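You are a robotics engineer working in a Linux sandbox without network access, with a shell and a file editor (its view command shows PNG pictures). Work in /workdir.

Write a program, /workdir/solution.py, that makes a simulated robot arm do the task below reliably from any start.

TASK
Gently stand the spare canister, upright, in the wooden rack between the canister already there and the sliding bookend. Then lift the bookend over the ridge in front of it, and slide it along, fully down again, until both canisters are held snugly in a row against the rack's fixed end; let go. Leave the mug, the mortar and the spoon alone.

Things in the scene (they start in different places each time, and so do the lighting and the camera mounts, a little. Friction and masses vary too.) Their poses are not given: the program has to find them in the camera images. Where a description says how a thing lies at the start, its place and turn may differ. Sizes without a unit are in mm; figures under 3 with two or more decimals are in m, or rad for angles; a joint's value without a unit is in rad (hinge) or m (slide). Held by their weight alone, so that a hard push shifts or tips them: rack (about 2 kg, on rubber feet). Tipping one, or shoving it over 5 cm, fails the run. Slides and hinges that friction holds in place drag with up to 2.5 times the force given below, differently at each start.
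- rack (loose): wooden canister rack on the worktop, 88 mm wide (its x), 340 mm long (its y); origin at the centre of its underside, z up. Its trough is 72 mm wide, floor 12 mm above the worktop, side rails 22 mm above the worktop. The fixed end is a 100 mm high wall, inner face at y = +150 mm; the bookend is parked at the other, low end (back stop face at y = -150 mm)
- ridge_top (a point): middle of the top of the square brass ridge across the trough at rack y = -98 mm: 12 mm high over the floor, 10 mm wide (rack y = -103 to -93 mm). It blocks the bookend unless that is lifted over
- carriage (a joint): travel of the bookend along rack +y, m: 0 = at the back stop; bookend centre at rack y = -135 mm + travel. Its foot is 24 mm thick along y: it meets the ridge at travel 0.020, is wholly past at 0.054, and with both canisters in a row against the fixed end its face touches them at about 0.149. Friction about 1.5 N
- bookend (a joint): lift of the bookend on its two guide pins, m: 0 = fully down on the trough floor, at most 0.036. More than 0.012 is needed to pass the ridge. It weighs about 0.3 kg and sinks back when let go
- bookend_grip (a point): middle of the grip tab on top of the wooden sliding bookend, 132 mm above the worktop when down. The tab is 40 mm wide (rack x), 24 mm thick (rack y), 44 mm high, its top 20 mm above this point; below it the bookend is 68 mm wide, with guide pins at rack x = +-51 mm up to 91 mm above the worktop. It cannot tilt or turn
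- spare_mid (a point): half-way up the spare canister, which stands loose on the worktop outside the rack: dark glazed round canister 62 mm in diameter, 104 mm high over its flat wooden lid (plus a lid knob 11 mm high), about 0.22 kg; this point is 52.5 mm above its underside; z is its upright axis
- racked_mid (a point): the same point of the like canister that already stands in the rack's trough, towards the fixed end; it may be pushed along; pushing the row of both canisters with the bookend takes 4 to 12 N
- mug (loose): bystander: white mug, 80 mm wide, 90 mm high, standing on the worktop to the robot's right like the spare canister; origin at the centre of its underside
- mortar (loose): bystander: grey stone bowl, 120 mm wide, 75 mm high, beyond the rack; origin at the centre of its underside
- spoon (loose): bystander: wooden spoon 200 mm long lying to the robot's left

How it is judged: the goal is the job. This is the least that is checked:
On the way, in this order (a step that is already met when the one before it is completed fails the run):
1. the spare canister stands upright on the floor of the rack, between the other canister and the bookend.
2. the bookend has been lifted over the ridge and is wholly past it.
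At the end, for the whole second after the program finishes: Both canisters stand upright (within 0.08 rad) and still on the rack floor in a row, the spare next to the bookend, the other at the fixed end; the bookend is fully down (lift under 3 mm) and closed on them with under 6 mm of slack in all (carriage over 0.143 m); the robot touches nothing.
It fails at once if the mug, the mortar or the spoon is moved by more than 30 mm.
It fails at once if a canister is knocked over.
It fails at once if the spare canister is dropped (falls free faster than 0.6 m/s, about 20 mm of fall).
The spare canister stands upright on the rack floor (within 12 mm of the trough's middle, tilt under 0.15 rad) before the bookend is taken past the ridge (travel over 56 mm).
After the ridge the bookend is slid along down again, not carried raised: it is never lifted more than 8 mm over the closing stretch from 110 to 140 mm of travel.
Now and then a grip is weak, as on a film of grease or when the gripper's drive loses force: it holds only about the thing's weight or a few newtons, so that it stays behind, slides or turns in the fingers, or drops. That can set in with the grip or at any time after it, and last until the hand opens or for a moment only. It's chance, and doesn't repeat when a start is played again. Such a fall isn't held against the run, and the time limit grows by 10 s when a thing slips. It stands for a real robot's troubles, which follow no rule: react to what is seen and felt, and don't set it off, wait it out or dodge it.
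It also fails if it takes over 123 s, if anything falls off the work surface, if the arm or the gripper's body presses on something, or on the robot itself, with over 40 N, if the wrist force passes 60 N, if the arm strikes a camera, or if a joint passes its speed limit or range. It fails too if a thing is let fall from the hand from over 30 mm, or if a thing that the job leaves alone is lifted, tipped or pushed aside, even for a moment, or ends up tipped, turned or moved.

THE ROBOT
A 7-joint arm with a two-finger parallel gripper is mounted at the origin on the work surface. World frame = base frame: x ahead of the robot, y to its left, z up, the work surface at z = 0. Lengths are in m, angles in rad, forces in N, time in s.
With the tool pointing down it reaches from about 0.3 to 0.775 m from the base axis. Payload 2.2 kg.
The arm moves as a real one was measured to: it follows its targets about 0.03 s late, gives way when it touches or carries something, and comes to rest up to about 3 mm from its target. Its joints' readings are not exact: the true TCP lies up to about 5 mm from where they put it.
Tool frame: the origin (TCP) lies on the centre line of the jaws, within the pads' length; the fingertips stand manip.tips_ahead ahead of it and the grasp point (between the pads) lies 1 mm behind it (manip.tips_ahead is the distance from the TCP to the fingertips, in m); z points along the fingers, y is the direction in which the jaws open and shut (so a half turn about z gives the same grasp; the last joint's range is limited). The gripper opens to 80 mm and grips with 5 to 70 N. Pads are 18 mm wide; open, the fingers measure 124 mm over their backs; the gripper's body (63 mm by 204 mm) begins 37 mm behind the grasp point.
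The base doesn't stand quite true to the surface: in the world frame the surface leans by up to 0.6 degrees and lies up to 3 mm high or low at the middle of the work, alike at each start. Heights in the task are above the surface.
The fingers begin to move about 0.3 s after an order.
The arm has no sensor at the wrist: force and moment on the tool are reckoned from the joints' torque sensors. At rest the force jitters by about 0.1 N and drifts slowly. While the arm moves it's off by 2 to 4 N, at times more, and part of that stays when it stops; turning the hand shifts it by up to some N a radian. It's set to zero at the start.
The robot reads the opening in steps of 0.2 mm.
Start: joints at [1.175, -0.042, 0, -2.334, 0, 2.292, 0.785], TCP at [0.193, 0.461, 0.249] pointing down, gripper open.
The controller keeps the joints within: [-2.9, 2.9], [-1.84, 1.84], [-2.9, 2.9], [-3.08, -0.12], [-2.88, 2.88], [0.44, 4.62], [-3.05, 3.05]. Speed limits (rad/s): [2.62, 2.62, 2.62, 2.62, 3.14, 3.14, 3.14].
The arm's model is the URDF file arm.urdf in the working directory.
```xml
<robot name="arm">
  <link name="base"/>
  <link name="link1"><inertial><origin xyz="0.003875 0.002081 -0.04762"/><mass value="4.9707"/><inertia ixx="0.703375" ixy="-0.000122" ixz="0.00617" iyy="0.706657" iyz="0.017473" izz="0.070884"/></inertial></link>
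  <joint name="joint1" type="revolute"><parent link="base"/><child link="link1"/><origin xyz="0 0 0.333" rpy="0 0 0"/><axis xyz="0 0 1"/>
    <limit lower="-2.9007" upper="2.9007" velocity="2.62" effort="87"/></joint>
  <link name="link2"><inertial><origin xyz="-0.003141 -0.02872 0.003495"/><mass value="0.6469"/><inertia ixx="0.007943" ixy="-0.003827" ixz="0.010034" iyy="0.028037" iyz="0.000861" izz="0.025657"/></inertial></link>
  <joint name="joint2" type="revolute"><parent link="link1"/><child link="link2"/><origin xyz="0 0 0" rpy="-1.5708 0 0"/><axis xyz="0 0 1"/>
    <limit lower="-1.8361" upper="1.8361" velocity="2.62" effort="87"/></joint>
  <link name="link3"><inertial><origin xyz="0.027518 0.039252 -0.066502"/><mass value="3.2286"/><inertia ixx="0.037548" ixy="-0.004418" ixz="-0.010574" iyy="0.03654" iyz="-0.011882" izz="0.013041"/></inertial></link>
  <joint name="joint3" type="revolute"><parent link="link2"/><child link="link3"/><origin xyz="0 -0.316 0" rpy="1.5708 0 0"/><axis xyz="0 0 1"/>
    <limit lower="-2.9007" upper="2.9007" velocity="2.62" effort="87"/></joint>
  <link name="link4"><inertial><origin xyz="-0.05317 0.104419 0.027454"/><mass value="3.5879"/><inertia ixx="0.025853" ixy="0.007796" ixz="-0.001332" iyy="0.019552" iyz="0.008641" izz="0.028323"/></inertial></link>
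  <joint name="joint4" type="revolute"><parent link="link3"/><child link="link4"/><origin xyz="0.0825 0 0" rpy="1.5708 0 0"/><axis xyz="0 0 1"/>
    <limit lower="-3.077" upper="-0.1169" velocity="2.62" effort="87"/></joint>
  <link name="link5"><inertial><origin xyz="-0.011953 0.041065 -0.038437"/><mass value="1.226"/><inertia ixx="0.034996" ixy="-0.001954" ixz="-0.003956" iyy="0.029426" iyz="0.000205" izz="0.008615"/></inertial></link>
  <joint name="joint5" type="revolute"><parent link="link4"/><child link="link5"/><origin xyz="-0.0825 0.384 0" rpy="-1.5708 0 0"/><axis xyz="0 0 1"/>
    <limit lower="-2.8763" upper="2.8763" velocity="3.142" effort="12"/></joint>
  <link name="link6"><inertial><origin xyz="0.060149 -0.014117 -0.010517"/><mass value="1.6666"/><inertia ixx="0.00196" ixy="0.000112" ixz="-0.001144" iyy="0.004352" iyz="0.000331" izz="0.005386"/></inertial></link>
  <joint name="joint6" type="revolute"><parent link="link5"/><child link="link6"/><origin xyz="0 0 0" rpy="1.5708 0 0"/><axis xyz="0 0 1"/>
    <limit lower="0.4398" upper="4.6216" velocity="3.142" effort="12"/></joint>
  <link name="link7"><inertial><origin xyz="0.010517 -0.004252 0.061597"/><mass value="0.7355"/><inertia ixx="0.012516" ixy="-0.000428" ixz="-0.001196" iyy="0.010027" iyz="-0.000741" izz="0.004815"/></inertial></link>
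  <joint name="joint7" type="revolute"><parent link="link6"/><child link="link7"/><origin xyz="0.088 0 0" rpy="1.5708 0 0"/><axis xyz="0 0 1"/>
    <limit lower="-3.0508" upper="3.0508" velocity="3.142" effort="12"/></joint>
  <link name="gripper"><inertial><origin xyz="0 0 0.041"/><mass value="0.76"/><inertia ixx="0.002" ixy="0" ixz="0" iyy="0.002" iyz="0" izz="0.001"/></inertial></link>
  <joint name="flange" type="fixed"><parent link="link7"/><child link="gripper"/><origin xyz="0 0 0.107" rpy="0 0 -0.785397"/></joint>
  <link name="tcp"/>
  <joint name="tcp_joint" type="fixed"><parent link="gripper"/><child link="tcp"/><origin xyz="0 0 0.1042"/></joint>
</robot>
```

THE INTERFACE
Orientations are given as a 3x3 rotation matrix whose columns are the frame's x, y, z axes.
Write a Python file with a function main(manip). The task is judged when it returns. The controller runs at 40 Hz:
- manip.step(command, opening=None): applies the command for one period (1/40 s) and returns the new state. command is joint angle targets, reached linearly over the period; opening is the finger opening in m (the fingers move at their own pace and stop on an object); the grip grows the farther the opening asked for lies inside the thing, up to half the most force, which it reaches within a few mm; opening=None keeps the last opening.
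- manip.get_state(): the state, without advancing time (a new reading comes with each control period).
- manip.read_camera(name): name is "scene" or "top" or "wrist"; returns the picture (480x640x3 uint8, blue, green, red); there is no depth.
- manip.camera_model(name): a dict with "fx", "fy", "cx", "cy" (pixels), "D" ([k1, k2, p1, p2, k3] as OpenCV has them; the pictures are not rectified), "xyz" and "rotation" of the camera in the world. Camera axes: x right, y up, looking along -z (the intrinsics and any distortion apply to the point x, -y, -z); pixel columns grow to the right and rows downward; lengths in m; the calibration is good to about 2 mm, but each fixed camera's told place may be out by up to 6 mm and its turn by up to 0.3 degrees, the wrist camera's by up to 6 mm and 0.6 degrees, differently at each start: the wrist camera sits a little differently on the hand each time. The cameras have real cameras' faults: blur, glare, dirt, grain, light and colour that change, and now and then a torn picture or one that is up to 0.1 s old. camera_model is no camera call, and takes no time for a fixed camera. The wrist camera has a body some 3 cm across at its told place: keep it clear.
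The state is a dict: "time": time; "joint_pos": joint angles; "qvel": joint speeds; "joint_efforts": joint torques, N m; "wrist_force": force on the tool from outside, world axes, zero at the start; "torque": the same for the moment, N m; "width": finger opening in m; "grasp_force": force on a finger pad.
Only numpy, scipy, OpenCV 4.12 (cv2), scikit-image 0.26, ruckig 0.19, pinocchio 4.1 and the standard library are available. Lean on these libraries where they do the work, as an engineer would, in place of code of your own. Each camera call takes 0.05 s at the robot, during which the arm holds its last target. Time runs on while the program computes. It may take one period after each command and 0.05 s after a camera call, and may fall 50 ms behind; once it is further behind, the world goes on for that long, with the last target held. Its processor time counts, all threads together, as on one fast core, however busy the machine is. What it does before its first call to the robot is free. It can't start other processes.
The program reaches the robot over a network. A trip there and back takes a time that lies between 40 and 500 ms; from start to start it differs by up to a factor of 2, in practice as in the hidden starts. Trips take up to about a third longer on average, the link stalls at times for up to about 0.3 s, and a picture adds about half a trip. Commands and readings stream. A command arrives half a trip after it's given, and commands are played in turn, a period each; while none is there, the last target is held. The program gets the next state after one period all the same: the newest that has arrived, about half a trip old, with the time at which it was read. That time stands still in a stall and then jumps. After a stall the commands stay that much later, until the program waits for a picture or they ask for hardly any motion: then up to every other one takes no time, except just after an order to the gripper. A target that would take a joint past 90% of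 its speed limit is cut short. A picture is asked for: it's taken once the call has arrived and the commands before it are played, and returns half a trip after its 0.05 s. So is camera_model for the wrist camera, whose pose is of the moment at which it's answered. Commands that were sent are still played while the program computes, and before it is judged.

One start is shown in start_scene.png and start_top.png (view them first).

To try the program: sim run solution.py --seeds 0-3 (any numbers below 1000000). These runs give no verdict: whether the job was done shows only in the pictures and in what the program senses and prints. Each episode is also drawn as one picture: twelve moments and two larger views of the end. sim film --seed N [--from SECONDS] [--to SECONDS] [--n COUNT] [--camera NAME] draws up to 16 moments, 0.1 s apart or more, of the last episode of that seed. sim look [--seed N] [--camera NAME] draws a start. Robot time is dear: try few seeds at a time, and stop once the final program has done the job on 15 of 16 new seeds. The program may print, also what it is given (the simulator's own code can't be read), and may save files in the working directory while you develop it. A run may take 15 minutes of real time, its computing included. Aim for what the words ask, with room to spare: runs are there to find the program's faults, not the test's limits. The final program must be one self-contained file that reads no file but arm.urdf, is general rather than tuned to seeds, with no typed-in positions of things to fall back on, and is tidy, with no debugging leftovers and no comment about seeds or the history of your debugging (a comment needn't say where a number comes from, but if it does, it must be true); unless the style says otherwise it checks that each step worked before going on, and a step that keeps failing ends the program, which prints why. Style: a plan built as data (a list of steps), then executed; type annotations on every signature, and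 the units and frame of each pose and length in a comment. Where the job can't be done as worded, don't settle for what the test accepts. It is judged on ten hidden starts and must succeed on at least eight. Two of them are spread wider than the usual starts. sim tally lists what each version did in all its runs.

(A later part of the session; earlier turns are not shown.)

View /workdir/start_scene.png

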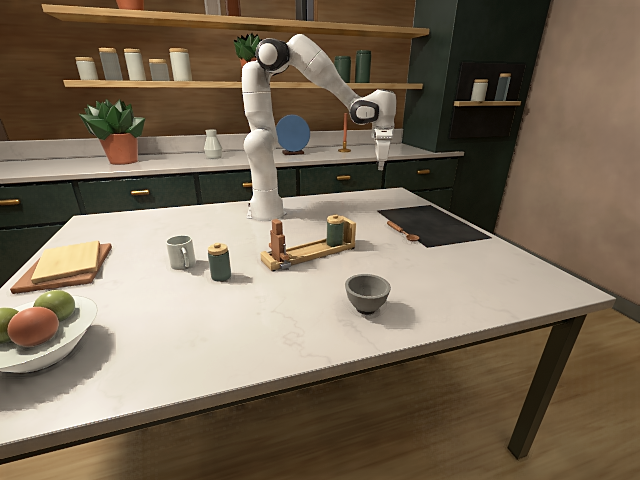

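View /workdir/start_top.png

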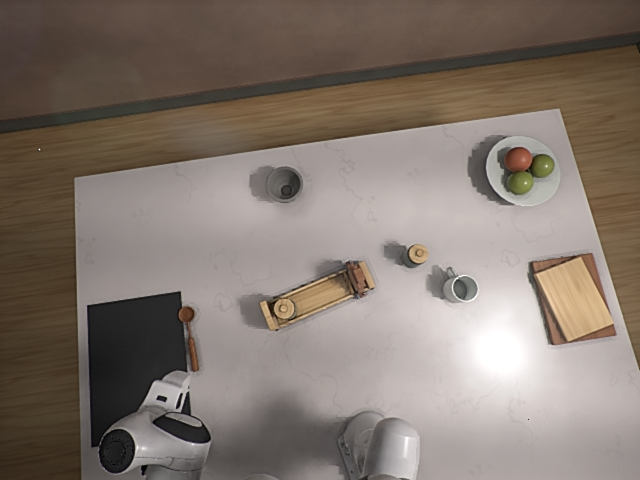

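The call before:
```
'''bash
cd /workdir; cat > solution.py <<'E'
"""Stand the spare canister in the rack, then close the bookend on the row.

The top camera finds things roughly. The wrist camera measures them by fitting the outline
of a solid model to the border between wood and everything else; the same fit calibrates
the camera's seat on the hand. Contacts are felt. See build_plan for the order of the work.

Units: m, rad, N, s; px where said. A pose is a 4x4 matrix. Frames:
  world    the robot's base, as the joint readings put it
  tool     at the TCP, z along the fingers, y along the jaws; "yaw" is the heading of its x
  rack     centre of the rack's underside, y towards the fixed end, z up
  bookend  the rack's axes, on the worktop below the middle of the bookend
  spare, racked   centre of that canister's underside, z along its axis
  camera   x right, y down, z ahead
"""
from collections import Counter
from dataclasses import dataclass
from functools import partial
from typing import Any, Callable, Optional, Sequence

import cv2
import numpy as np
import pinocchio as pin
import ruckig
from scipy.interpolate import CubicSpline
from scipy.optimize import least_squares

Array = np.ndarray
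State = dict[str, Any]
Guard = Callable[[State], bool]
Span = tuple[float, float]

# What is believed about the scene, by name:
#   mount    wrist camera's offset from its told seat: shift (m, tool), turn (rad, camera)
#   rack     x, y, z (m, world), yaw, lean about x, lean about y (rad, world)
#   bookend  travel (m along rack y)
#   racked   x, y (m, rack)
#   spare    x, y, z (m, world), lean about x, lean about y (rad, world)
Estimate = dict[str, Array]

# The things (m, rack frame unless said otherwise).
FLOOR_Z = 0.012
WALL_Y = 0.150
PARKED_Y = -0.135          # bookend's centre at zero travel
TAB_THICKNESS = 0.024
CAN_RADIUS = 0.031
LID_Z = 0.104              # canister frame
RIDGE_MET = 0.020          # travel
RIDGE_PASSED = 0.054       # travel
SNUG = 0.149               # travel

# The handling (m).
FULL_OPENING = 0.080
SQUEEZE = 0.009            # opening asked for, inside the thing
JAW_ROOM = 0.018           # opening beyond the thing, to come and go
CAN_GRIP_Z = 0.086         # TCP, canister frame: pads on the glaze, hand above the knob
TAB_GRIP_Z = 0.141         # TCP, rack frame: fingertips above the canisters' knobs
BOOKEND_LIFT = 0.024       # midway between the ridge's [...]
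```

View /workdir/m.png

```text
0 [0.869 0.72  0.869] True 0.05 0.0 [ 0.6   -0.383] 0.41 0.08
1 [0.898 0.723 0.771] True 0.05 0.0 [ 0.366 -0.308] 0.37 0.07
2 [0.865 0.679 0.884] True 0.05 -0.17 [ 0.663 -0.257] 0.37 0.07
3 [0.863 0.711 0.726] True 0.05 0.0 [ 0.561 -0.218] 0.36 0.07
4 [0.845 0.69  0.828] True 0.125 -1.4 [ 0.465 -0.185] 0.37 0.1
5 [0.885 0.668 0.887] True 0.05 0.0 [ 0.516 -0.227] 0.37 0.07
6 [0.881 0.736 0.748] True 0.05 0.0 [ 0.522 -0.236] 0.37 0.07
7 [0.884 0.715 0.885] True 0.05 0.0 [ 0.342 -0.407] 0.38 0.07
8 [0.836 0.762 0.846] True 0.05 0.35 [ 0.504 -0.353] 0.37 0.07
9 [0.89  0.675 0.778] True 0.05 -1.92 [ 0.609 -0.236] 0.36 0.07
10 [0.898 0.721 0.875] True 0.05 0.0 [ 0.39  -0.311] 0.36 0.07
11 [0.809 0.703 0.55 ] False 0.05 0.0 [ 0.381 -0.374] 0.37 0.07
12 [0.887 0.654 0.806] True 0.05 0.35 [ 0.498 -0.188] 0.36 0.07
13 [0.871 0.693 0.896] True 0.05 0.35 [ 0.486 -0.203] 0.37 0.07
14 [0.897 0.552 0.963] True 0.05 0.0 [ 0.513 -0.167] 0.36 0.07
15 [0.869 0.654 0.846] True 0.05 0.0 [ 0.483 -0.362] 0.37 0.07
16 [0.889 0.537 0.767] True 0.05 0.87 [ 0.432 -0.224] 0.36 0.07
17 [0.864 0.707 0.852] True 0.125 -0.52 [ 0.564 -0.344] 0.36 0.09
18 [0.892 0.712 0.803] True 0.05 -0.17 [ 0.54  -0.362] 0.36 0.07
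19 [0.851 0.739 0.891] True 0.05 0.0 [ 0.333 -0.317] 0.35 0.07
20 [0.856 0.724 0.795] True 0.05 -0.7 [ 0.567 -0.335] 0.36 0.07
21 [0.86  0.685 0.814] True 0.05 0.0 [ 0.588 -0.221] 0.35 0.06
22 [0.87  0.73  0.865] True 0.05 0.0 [ 0.366 -0.389] 0.35 0.07
23 [0.831 0.68  0.803] True 0.05 0.0 [ 0.567 -0.263] 0.35 0.07
24 [0.871 0.752 0.805] True 0.05 0.7 [ 0.57  -0.263] 0.36 0.07
25 [0.892 0.668 0.839] True 0.05 -0.87 [ 0.672 -0.194] 0.36 0.07
26 [0.848 0.714 0.871] True 0.05 0.0 [ 0.411 -0.419] 0.36 0.07
27 [0.871 0.744 0.864] True 0.05 0.0 [ 0.417 -0.167] 0.35 0.07
28 [0.854 0.724 0.912] True 0.05 0.0 [ 0.531 -0.38 ] 0.35 0.07
29 [0.868 0.74  0.739] True 0.05 0.0 [ 0.438 -0.287] 0.35 0.07
30 [0.881 0.71  0.851] True 0.05 -0.17 [ 0.582 -0.278] 0.34 0.06
31 [0.859 0.705 0.895] True 0.05 -0.52 [ 0.54  -0.344] 0.34 0.07
32 [0.76  0.675 0.796] True 0.05 0.52 [ 0.654 -0.338] 0.35 0.06
33 [0.882 0.726 0.786] True 0.05 -0.17 [ 0.507 -0.368] 0.35 0.07
34 [0.882 0.722 0.812] True 0.05 0.0 [ 0.579 -0.26 ] 0.34 0.06
35 [0.859 0.735 0.772] True 0.05 0.0 [ 0.537 -0.224] 0.35 0.06
36 [0.873 0.725 0.881] True 0.05 0.0 [ 0.492 -0.356] 0.34 0.07
37 [0.832 0.668 0.744] True 0.05 0.0 [ 0.561 -0.425] 0.34 0.06
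38 [0.891 0.623 0.829] True 0.05 0.0 [ 0.393 -0.392] 0.34 0.07
39 [0.84  0.713 0.928] True 0.05 0.0 [ 0.558 -0.332] 0.34 0.07
40 [0.878 0.686 0.872] True 0.05 0.17 [ 0.591 -0.359] 0.34 0.06
41 [0.862 0.729 0.759] True 0.05 0.17 [ 0.519 -0.17 ] 0.35 0.07
42 [0.865 0.668 0.786] True 0.05 0.0 [ 0.6   -0.296] 0.35 0.06
43 [0.892 0.731 0.793] True 0.05 0.0 [ 0.597 -0.395] 0.35 0.06
44 [0.878 0.713 0.874] True 0.05 0.0 [ 0.54  -0.164] 0.35 0.07
45 [0.896 0.747 0.721] True 0.05 -1.05 [ 0.474 -0.284] 0.35 0.07
46 [0.866 0.705 0.852] True 0.05 0.0 [ 0.639 -0.248] 0.34 0.07
47 [0.851 0.741 0.802] True 0.05 0.17 [ 0.444 -0.239] 0.34 0.06
```

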